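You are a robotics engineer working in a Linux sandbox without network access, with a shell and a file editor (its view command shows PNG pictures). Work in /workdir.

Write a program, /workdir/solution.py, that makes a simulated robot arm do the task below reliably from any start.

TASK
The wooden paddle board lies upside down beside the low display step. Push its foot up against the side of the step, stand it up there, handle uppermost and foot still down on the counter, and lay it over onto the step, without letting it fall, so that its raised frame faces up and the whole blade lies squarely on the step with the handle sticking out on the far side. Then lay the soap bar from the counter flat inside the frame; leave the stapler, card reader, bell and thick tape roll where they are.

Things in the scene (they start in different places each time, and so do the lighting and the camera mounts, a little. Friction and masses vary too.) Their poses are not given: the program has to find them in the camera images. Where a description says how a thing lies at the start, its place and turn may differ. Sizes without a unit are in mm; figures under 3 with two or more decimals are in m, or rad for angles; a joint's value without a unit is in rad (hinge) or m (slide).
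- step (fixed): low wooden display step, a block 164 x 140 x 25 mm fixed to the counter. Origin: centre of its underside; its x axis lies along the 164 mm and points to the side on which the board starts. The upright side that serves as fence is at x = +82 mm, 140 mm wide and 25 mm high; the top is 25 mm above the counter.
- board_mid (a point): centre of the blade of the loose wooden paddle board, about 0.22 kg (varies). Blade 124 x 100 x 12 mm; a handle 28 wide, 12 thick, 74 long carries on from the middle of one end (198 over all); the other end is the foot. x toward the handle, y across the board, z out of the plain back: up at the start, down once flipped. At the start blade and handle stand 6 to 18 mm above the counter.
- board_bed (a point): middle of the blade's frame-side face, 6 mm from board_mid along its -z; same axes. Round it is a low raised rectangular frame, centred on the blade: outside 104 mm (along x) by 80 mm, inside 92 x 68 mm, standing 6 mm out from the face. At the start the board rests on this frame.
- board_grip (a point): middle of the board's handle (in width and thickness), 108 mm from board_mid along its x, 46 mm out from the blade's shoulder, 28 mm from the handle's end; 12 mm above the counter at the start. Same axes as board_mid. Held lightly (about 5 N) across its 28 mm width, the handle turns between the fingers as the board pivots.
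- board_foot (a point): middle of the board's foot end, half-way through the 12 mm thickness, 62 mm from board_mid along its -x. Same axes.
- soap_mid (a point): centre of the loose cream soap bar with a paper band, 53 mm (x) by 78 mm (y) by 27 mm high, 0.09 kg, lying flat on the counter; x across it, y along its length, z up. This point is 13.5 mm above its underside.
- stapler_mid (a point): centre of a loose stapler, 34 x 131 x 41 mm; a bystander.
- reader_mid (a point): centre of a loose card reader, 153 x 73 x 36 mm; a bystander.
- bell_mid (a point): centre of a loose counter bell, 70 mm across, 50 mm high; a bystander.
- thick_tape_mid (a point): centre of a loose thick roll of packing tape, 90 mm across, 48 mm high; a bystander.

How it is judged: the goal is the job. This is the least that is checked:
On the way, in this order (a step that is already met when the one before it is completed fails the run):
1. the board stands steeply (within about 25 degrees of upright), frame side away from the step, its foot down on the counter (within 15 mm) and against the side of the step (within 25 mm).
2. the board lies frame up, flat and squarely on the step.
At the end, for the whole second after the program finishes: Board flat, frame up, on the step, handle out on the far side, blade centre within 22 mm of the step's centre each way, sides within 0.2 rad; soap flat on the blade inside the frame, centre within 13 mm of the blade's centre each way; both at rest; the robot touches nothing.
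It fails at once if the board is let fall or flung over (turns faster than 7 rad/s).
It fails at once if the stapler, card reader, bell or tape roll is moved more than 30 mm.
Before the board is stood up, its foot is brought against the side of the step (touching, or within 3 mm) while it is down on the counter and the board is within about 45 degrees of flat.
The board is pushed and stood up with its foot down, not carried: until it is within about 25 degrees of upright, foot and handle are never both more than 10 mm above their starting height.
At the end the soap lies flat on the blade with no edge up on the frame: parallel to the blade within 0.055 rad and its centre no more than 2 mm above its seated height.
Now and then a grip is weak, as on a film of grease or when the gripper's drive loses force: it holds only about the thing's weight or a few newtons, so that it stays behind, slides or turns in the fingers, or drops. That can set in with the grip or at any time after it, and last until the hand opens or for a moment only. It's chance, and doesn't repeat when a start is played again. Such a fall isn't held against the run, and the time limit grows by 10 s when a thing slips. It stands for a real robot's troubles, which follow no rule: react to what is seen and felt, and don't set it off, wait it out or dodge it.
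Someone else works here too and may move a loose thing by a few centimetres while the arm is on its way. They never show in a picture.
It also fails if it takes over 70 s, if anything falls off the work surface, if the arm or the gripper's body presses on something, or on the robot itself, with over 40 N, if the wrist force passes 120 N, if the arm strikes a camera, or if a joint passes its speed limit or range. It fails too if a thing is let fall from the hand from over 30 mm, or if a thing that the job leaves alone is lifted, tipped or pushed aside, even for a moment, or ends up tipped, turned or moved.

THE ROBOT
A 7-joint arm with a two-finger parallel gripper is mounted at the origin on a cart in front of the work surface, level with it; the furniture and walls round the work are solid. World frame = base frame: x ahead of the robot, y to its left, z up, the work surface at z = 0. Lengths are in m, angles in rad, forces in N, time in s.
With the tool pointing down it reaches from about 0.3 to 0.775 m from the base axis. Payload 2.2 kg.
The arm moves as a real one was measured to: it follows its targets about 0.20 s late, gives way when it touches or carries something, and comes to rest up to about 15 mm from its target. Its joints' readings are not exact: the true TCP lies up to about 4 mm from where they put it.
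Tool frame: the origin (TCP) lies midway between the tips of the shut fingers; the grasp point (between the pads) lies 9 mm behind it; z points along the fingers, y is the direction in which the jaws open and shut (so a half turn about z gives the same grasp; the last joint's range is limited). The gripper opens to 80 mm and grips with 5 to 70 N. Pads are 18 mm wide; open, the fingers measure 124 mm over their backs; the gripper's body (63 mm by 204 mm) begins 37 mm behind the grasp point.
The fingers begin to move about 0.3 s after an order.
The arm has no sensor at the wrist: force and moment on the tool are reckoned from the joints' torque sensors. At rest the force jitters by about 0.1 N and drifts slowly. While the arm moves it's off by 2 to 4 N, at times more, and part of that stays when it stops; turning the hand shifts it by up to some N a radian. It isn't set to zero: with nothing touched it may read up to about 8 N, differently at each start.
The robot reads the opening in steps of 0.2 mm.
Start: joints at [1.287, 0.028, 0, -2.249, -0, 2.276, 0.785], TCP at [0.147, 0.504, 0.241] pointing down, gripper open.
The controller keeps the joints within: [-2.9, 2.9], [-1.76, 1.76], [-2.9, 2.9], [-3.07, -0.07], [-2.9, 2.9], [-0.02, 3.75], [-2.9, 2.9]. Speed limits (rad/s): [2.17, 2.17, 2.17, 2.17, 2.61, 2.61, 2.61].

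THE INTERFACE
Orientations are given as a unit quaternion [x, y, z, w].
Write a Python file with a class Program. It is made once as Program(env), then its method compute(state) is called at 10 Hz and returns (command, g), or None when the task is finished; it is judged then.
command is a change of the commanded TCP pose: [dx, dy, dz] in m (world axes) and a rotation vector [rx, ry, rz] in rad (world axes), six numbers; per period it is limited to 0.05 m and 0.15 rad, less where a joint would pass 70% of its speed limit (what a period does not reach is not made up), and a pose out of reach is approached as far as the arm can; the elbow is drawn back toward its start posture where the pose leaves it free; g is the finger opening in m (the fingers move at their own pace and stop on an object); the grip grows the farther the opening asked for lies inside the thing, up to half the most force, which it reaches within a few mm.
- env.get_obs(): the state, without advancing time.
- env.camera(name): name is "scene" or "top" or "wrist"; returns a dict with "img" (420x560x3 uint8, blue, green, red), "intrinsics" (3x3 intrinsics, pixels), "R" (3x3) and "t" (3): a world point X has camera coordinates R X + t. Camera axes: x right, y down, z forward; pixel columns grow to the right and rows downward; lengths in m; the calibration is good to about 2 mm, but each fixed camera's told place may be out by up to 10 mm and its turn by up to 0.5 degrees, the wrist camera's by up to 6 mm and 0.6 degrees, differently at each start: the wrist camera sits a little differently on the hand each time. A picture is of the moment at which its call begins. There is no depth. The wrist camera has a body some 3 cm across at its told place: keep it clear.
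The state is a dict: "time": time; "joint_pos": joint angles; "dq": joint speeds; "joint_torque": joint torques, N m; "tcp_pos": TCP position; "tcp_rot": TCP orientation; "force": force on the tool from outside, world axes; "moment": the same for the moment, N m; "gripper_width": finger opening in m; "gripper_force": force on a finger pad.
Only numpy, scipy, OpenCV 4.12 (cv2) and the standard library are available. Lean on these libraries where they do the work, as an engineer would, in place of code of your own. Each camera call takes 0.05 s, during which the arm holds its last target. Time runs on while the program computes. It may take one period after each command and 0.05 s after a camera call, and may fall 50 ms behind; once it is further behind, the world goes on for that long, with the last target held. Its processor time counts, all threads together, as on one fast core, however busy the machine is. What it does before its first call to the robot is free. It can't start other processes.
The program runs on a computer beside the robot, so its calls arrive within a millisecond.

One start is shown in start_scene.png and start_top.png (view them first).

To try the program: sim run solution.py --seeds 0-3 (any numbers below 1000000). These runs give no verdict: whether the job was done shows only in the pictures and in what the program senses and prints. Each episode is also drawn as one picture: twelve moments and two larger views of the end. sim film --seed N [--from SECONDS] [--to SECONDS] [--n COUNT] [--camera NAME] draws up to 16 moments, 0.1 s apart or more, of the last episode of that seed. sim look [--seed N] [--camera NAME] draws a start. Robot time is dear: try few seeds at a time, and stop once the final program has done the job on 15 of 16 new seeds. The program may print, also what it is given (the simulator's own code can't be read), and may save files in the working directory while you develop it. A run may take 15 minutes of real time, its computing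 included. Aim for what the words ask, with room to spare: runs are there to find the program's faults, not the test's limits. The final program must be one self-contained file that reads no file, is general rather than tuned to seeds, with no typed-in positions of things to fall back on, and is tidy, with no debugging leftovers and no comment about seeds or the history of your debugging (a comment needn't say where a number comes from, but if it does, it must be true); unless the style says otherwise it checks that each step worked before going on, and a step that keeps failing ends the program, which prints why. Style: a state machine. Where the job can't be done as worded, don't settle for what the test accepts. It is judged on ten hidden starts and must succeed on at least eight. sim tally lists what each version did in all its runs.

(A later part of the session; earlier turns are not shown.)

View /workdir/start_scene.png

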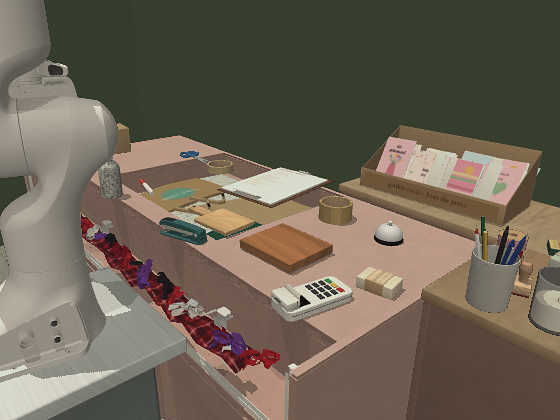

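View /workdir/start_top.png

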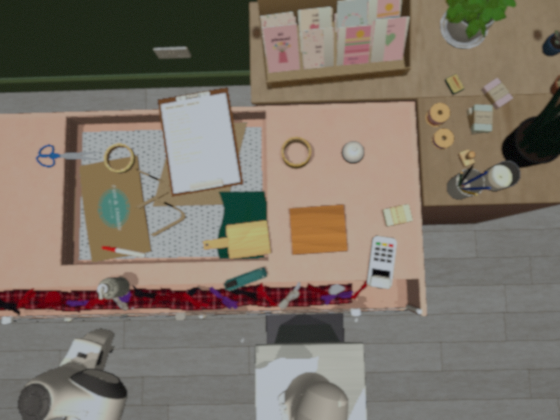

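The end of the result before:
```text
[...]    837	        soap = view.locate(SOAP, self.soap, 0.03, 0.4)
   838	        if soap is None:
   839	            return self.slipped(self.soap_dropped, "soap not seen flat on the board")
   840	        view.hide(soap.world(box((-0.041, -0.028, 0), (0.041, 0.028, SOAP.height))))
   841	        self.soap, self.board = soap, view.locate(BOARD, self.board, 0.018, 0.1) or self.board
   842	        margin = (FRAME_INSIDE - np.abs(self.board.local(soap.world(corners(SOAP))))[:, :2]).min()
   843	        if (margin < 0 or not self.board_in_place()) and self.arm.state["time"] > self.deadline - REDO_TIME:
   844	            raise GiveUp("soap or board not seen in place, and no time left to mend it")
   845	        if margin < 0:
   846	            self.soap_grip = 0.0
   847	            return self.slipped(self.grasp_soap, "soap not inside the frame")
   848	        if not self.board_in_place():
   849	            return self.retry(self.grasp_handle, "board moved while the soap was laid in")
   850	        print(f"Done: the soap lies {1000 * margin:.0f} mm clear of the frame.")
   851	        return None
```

```bash
cd /workdir && ls -t pics | head -40; sim film --help; sim film --seed 1004 --from 18 --to 28 --n 12 --camera top
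```

```text
film_45_1015.png
film_45_1014.png
film_45_1013.png
film_45_1012.png
film_45_1011.png
film_45_1010.png
film_45_1009.png
film_45_1008.png
film_37_1007.png
film_37_1006.png
film_37_1005.png
film_37_1004.png
film_37_1003.png
film_37_1002.png
film_37_1001.png
film_37_1000.png
film_29_76.png
film_29_44.png
film_29_34.png
film_29_24.png
film_25_10.png
film_25_7.png
film_23_18.png
film_22_10.png
film_22_7.png
film_20_6.png
film_20_5.png
film_18_3.png
part_2_3.png
film_17_4.png
film_16_3.png
film_15_35.png
film_15_27.png
film_15_25.png
film_15_9.png
part_1_1.png
film_11_2.png
film_11_1.png
film_11_0.png
film_8_0.png
usage: sim film [-h] [--seed SEED] [--from START] [--to STOP] [--n N]
                [--camera CAMERA]

options:
  -h, --help       show this help message and exit
  --seed SEED
  --from START
  --to STOP
  --n N
  --camera CAMERA
picture: /workdir/pics/part_3_1004.png
```

View /workdir/pics/part_3_1004.png

View /workdir/pics/film_37_1004.png

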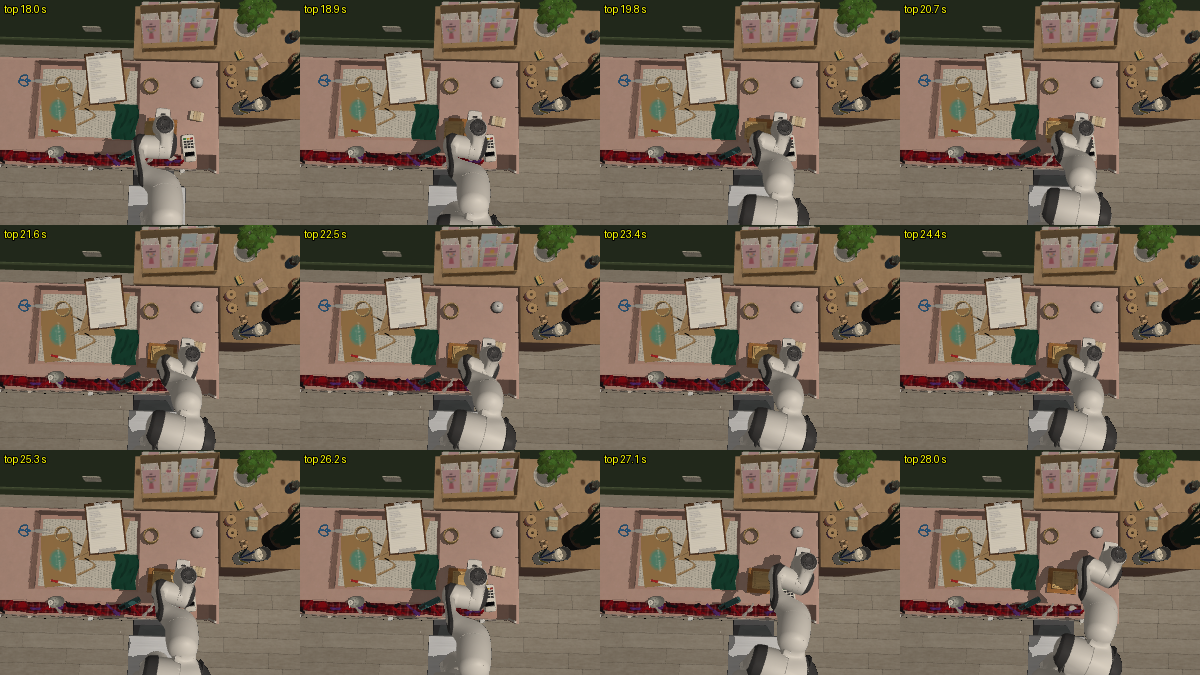

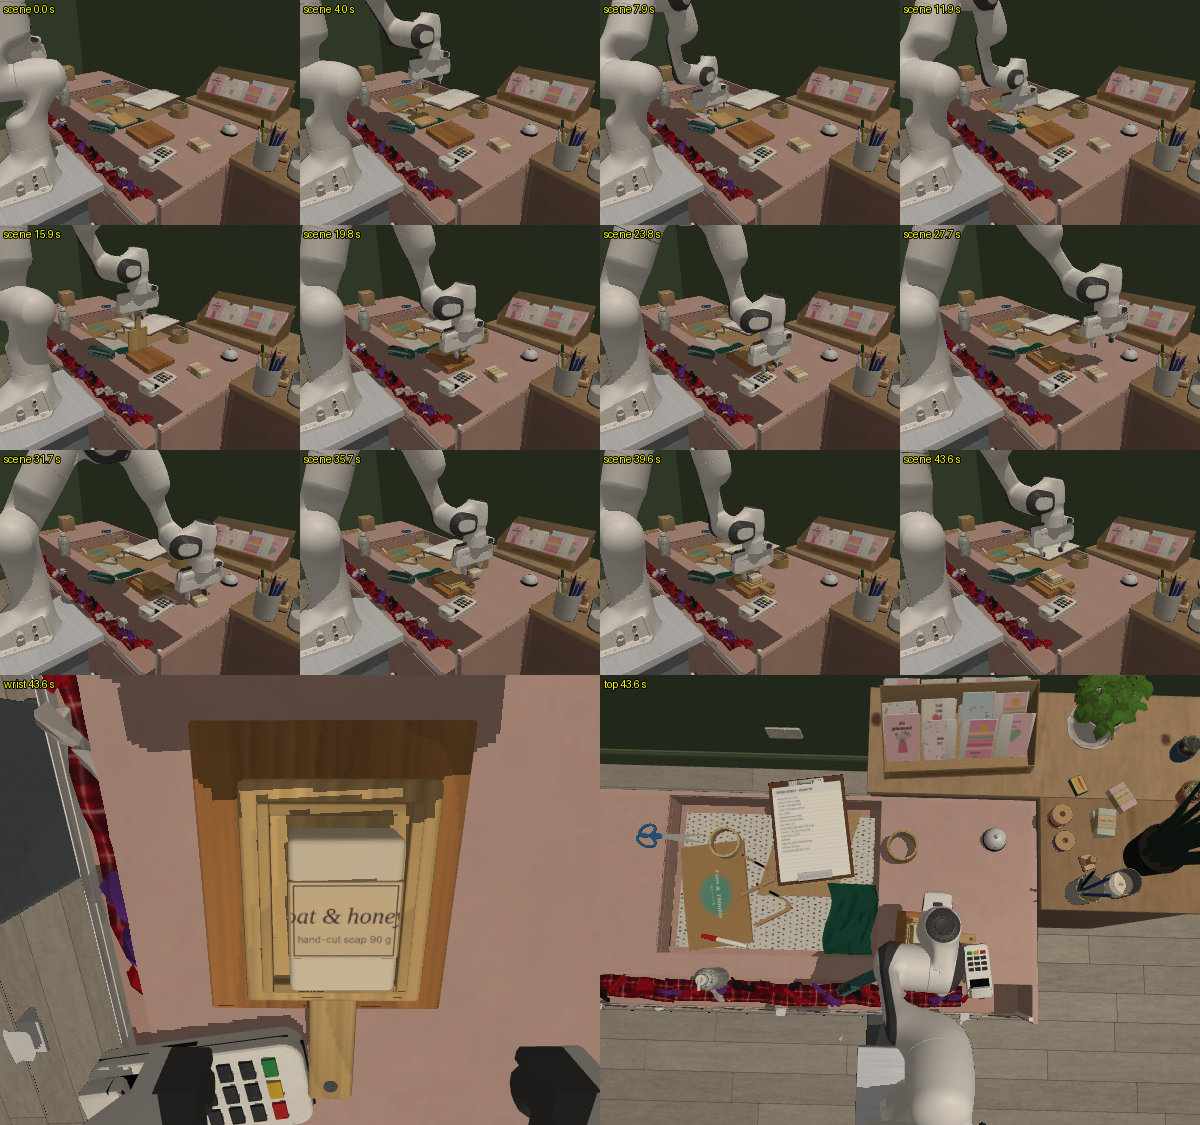

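```bash
cd /workdir && sim film --seed 1004 --from 0 --to 43.5 --n 2 --camera top; sim film --seed 1004 --from 20 --to 26 --n 16 --camera wrist; python3 -c "
import cv2,glob
for f in sorted(glob.glob('pics/part_*1004.png')): print(f,cv2.imread(f).shape)"
```

```text
picture: /workdir/pics/part_4_1004.png
picture: /workdir/pics/part_5_1004.png
pics/part_3_1004.png (675, 1200, 3)
pics/part_4_1004.png (450, 1200, 3)
pics/part_5_1004.png (900, 1200, 3)
```

View /workdir/pics/part_4_1004.png

View /workdir/pics/part_5_1004.png

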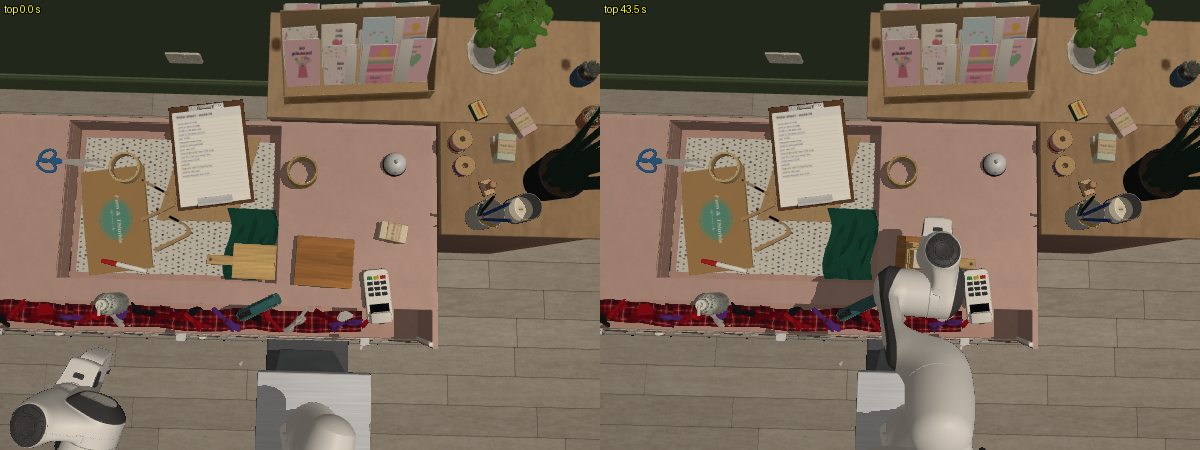

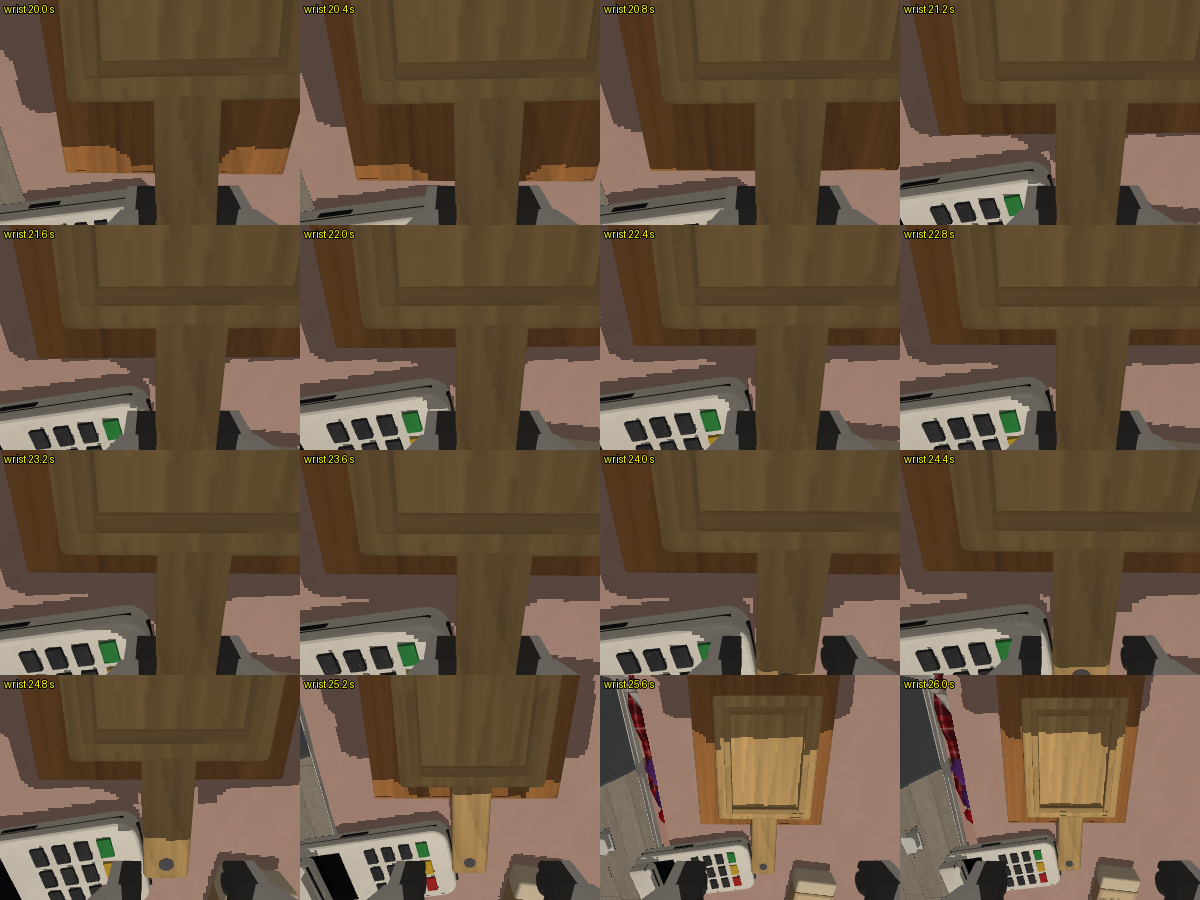

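```bash
cd /workdir && cat > dev/diff.py <<'E'
import subprocess,sys,cv2,numpy as np
out=[]
for s in map(int,sys.argv[1:]):
    r=subprocess.run(f"sim film --seed {s} --from 0 --to 80 --n 2 --camera top",shell=True,capture_output=True,text=True).stdout
    im=cv2.imread(r.split()[-1]); a,b=im[:,:600],im[:,600:]
    d=np.clip(128+2*(b.astype(int)-a.astype(int)),0,255).astype(np.uint8)
    d=cv2.resize(d[110:360,190:460],None,fx=1.3,fy=1.3); cv2.putText(d,str(s),(5,20),0,0.6,(0,0,255),2); out.append(d)
while len(out)%4: out.append(out[0]*0)
cv2.imwrite('dev/a.png',np.vstack([np.hstack(out[i:i+4]) for i in range(0,len(out),4)]))
E
python3 dev/diff.py $(seq 1000 1015)
```

View /workdir/dev/a.png

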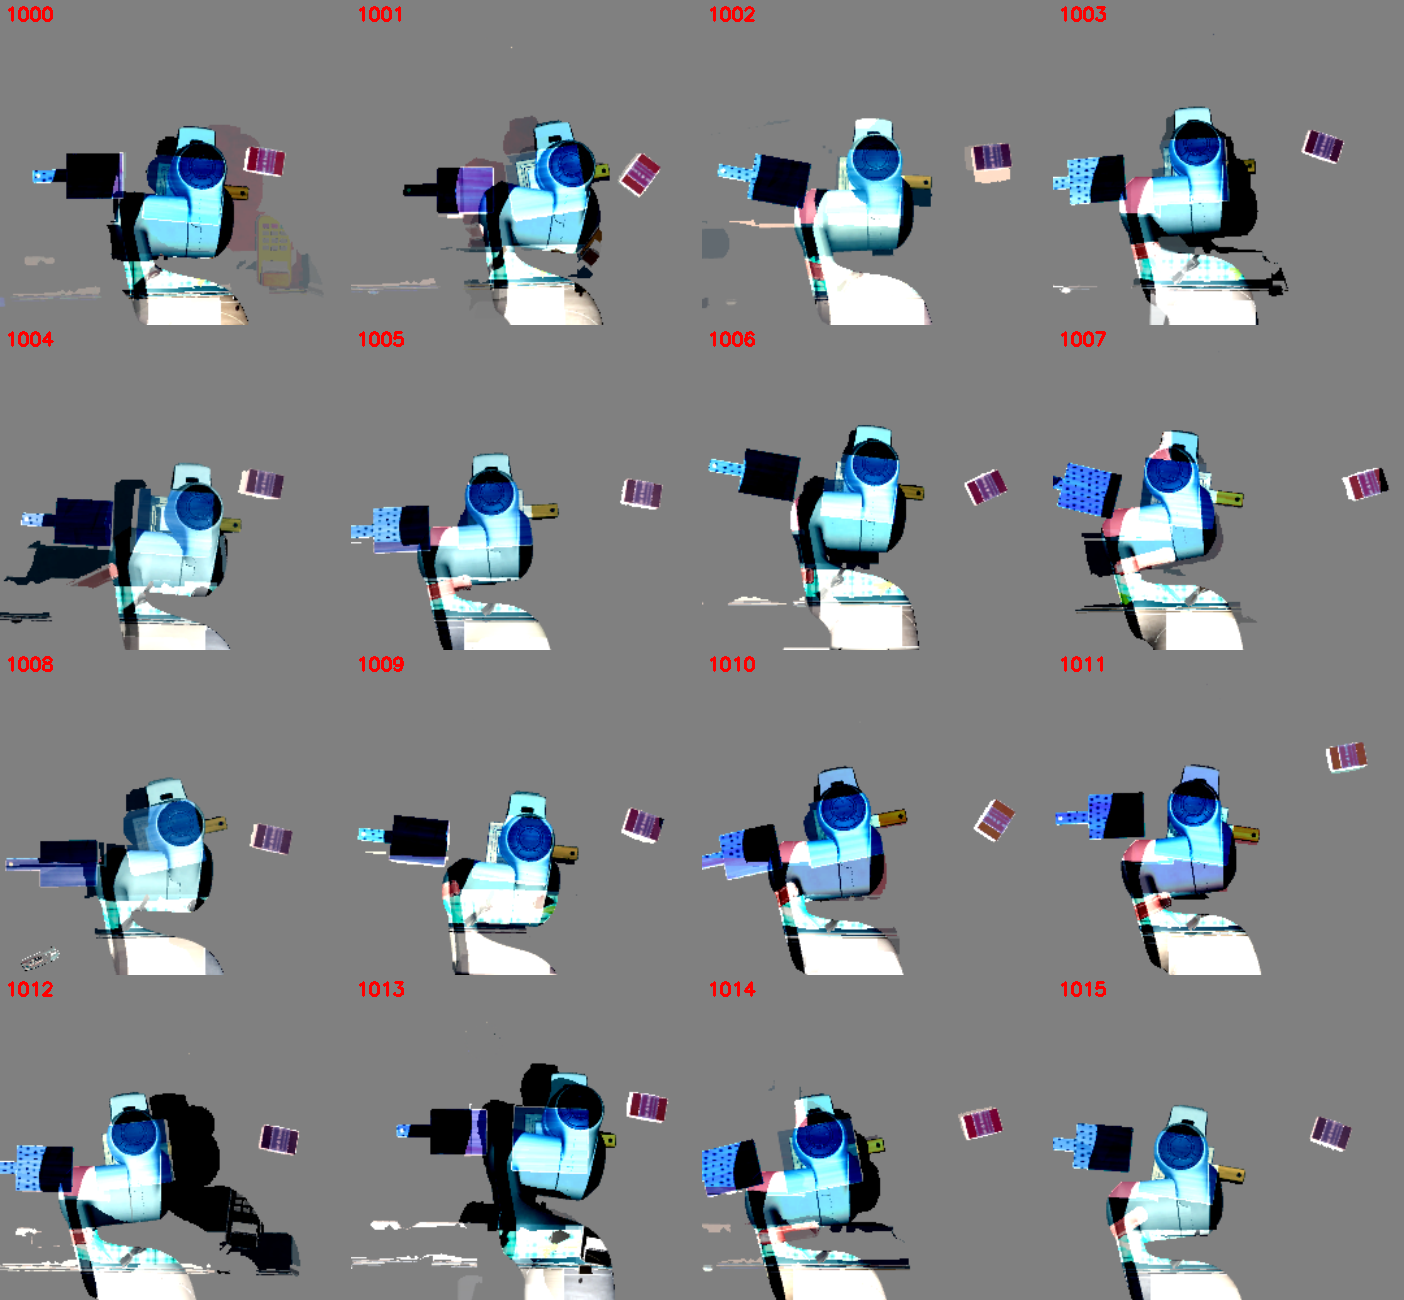

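```bash
cd /workdir && sim film --seed 1008 --from 0 --to 80 --n 2 --camera top; sim film --seed 1008 --from 0 --to 15 --n 16 --camera scene
```

```text
picture: /workdir/pics/part_22_1008.png
picture: /workdir/pics/part_23_1008.png
```

View /workdir/pics/part_22_1008.png

View /workdir/pics/part_23_1008.png

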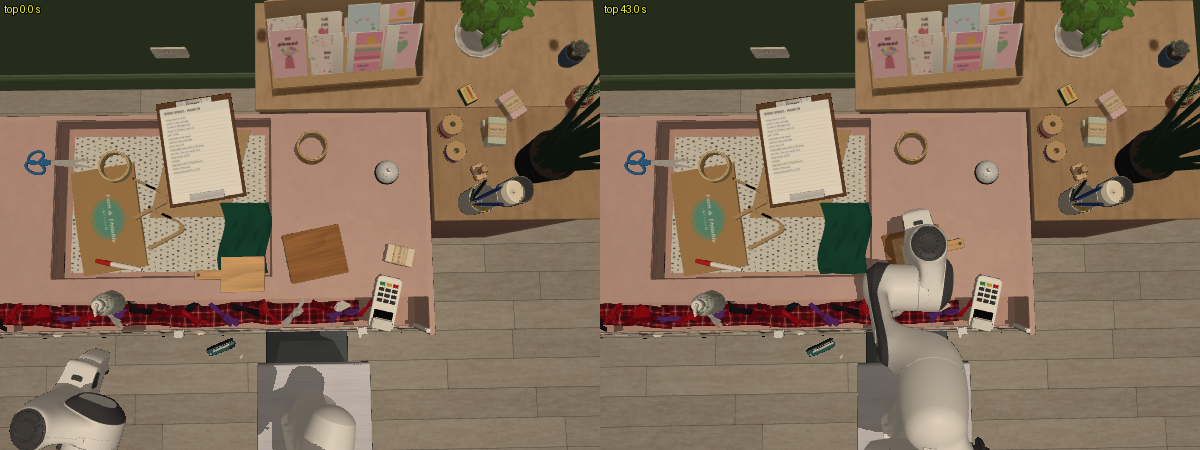

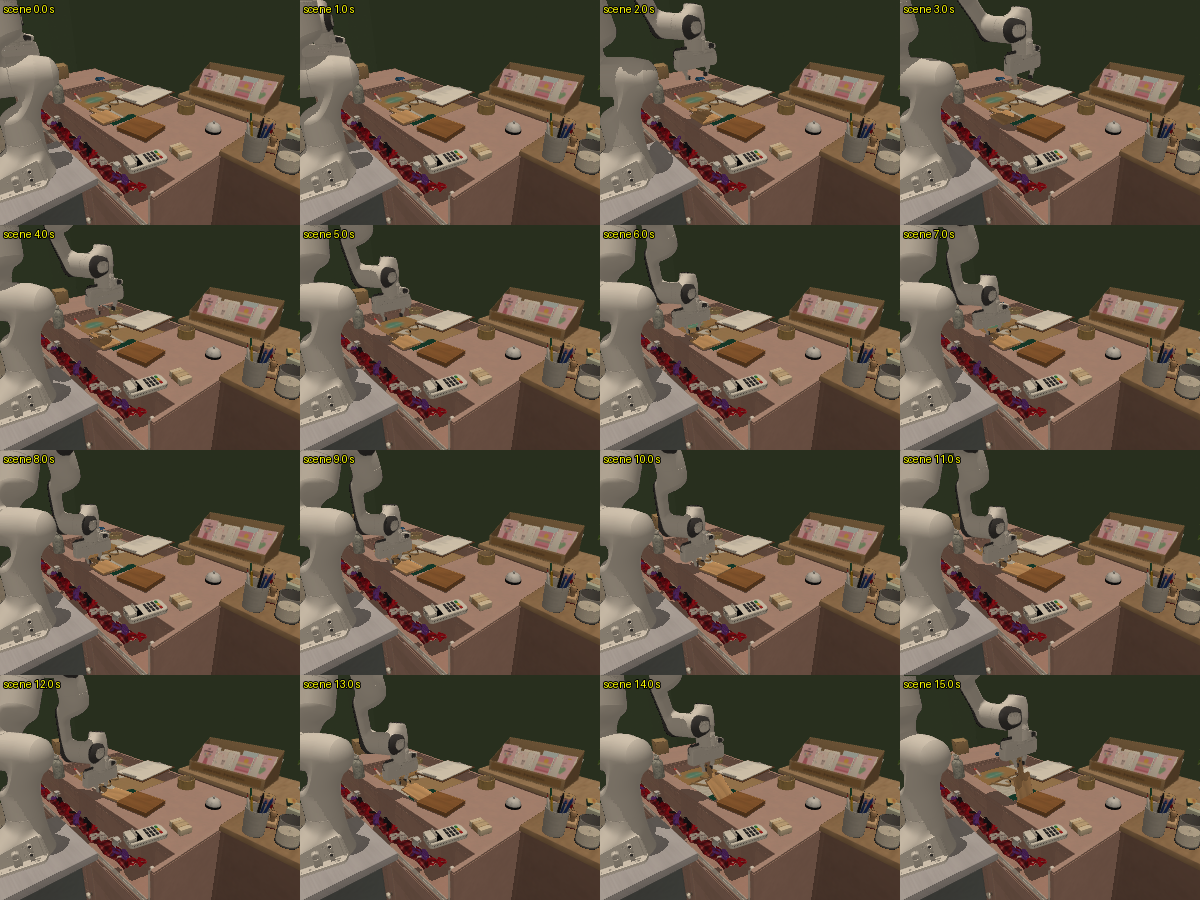

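```bash
cd /workdir && cat > dev/diff2.py <<'E'
import subprocess,cv2,numpy as np
def pair(s,t0,t1):
    r=subprocess.run(f"sim film --seed {s} --from {t0} --to {t1} --n 2 --camera top",shell=True,capture_output=True,text=True).stdout
    im=cv2.imread(r.split()[-1]).astype(int); return im[:,:600],im[:,600:]
for t0,t1 in [(0,0.3),(0.3,1),(1,4),(4,14),(14,43)]:
    a,b=pair(1008,t0,t1); d=np.abs(a-b)[335:360,203:240].max(2); print('1008 stapler',t0,t1,(d>12).sum(),d.max())
a,b=pair(1004,0,43.5); d=np.abs(a-b)[272:322,372:394].max(2); print('1004 reader',(d>12).sum(),d.max())
E
python3 dev/diff2.py; sim look --seed 1008 --camera top
```

```text
1008 stapler 0 0.3 104 130
1008 stapler 0.3 1 20 80
1008 stapler 1 4 497 163
1008 stapler 4 14 536 127
1008 stapler 14 43 714 138
1004 reader 0 0
picture: /workdir/pics/look_164.png
```

```bash
cd /workdir && cat > dev/diff3.py <<'E'
import subprocess,cv2,numpy as np
def pair(s,t0,t1,cam):
    r=subprocess.run(f"sim film --seed {s} --from {t0} --to {t1} --n 2 --camera {cam}",shell=True,capture_output=True,text=True).stdout
    im=cv2.imread(r.split()[-1]); return im[:,:600],im[:,600:]
a,b=pair(1008,0,80,'top')
g=[np.float32(cv2.cvtColor(x[332:362,200:242],cv2.COLOR_BGR2GRAY)) for x in (a,b)]
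_,W=cv2.findTransformECC(g[0],g[1],np.eye(2,3,dtype=np.float32),cv2.MOTION_EUCLIDEAN)
for p in ([7,20],[21,15],[35,9]): print('stapler point shift px',W@np.r_[p,1]-p)
print('stapler is ~30 px for 131 mm ->',131/30,'mm/px')
out=[]
for s in range(1000,1016):
    a,b=pair(s,0,80,'scene')
    d=np.clip(128+2*(b.astype(int)-a.astype(int)),0,255).astype(np.uint8)[140:400,150:520].copy()
    cv2.putText(d,str(s),(5,250),0,0.6,(0,0,255),2); out.append(d)
cv2.imwrite('dev/a.png',np.vstack([np.hstack(out[i:i+4]) for i in range(0,16,4)]))
E
python3 dev/diff3.py
```

View /workdir/dev/a.png

```text
stapler point shift px [2.78815627e-04 7.49004241e-01]
stapler point shift px [-0.17931625  0.27210658]
stapler point shift px [-0.39318526 -0.20420356]
stapler is ~30 px for 131 mm -> 4.366666666666666 mm/px
```

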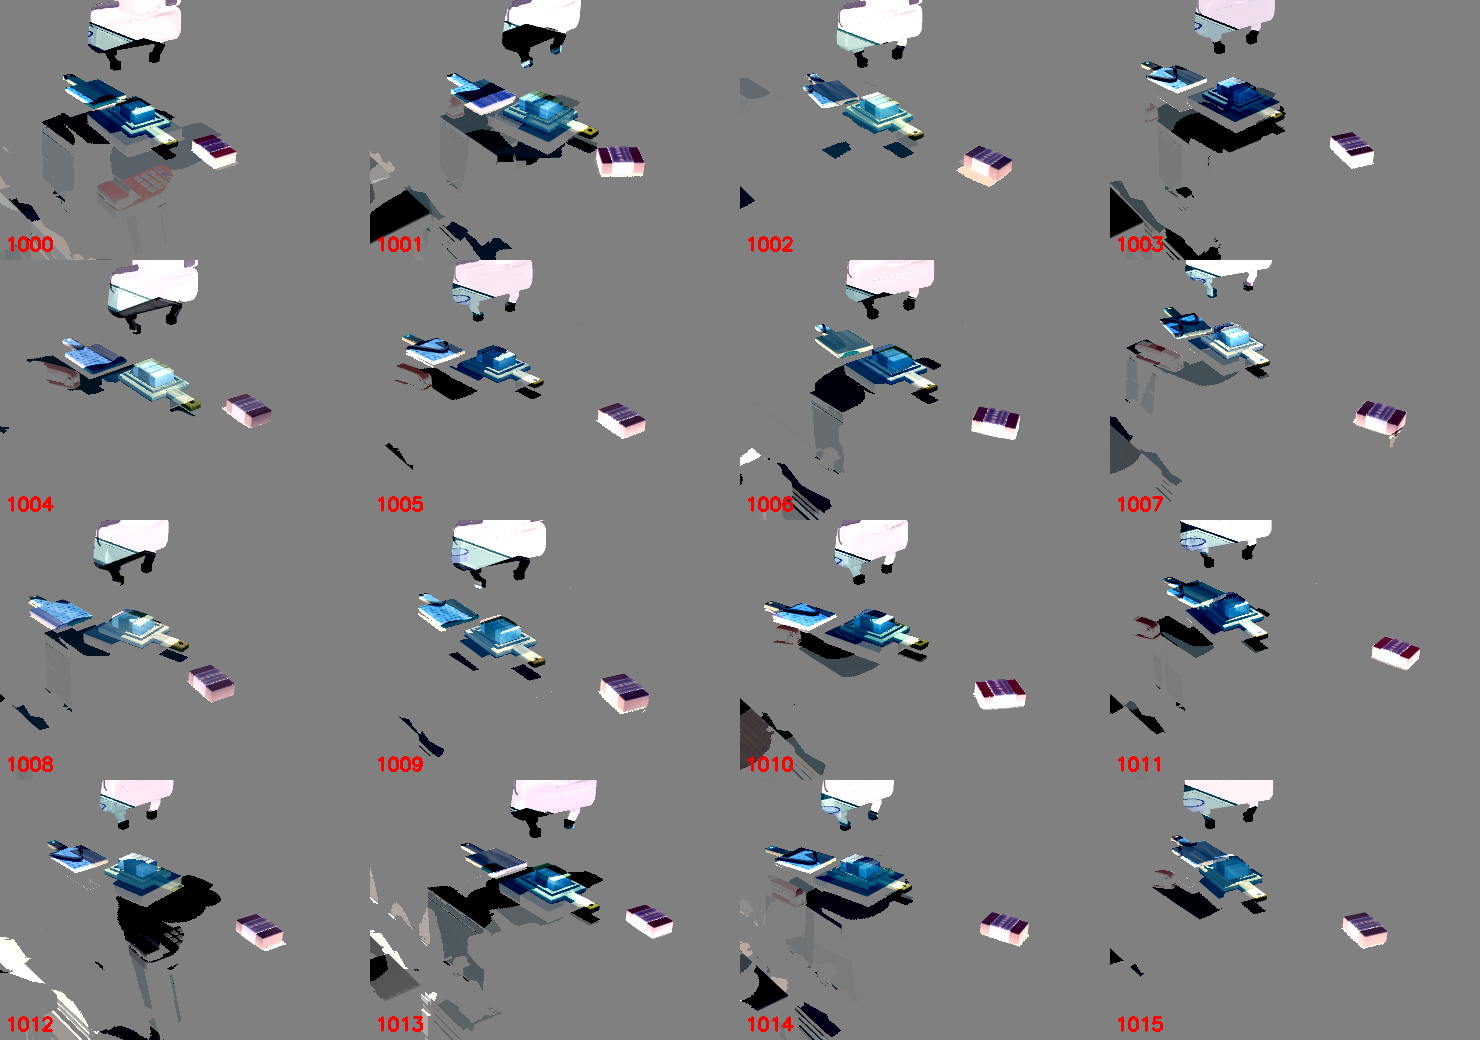

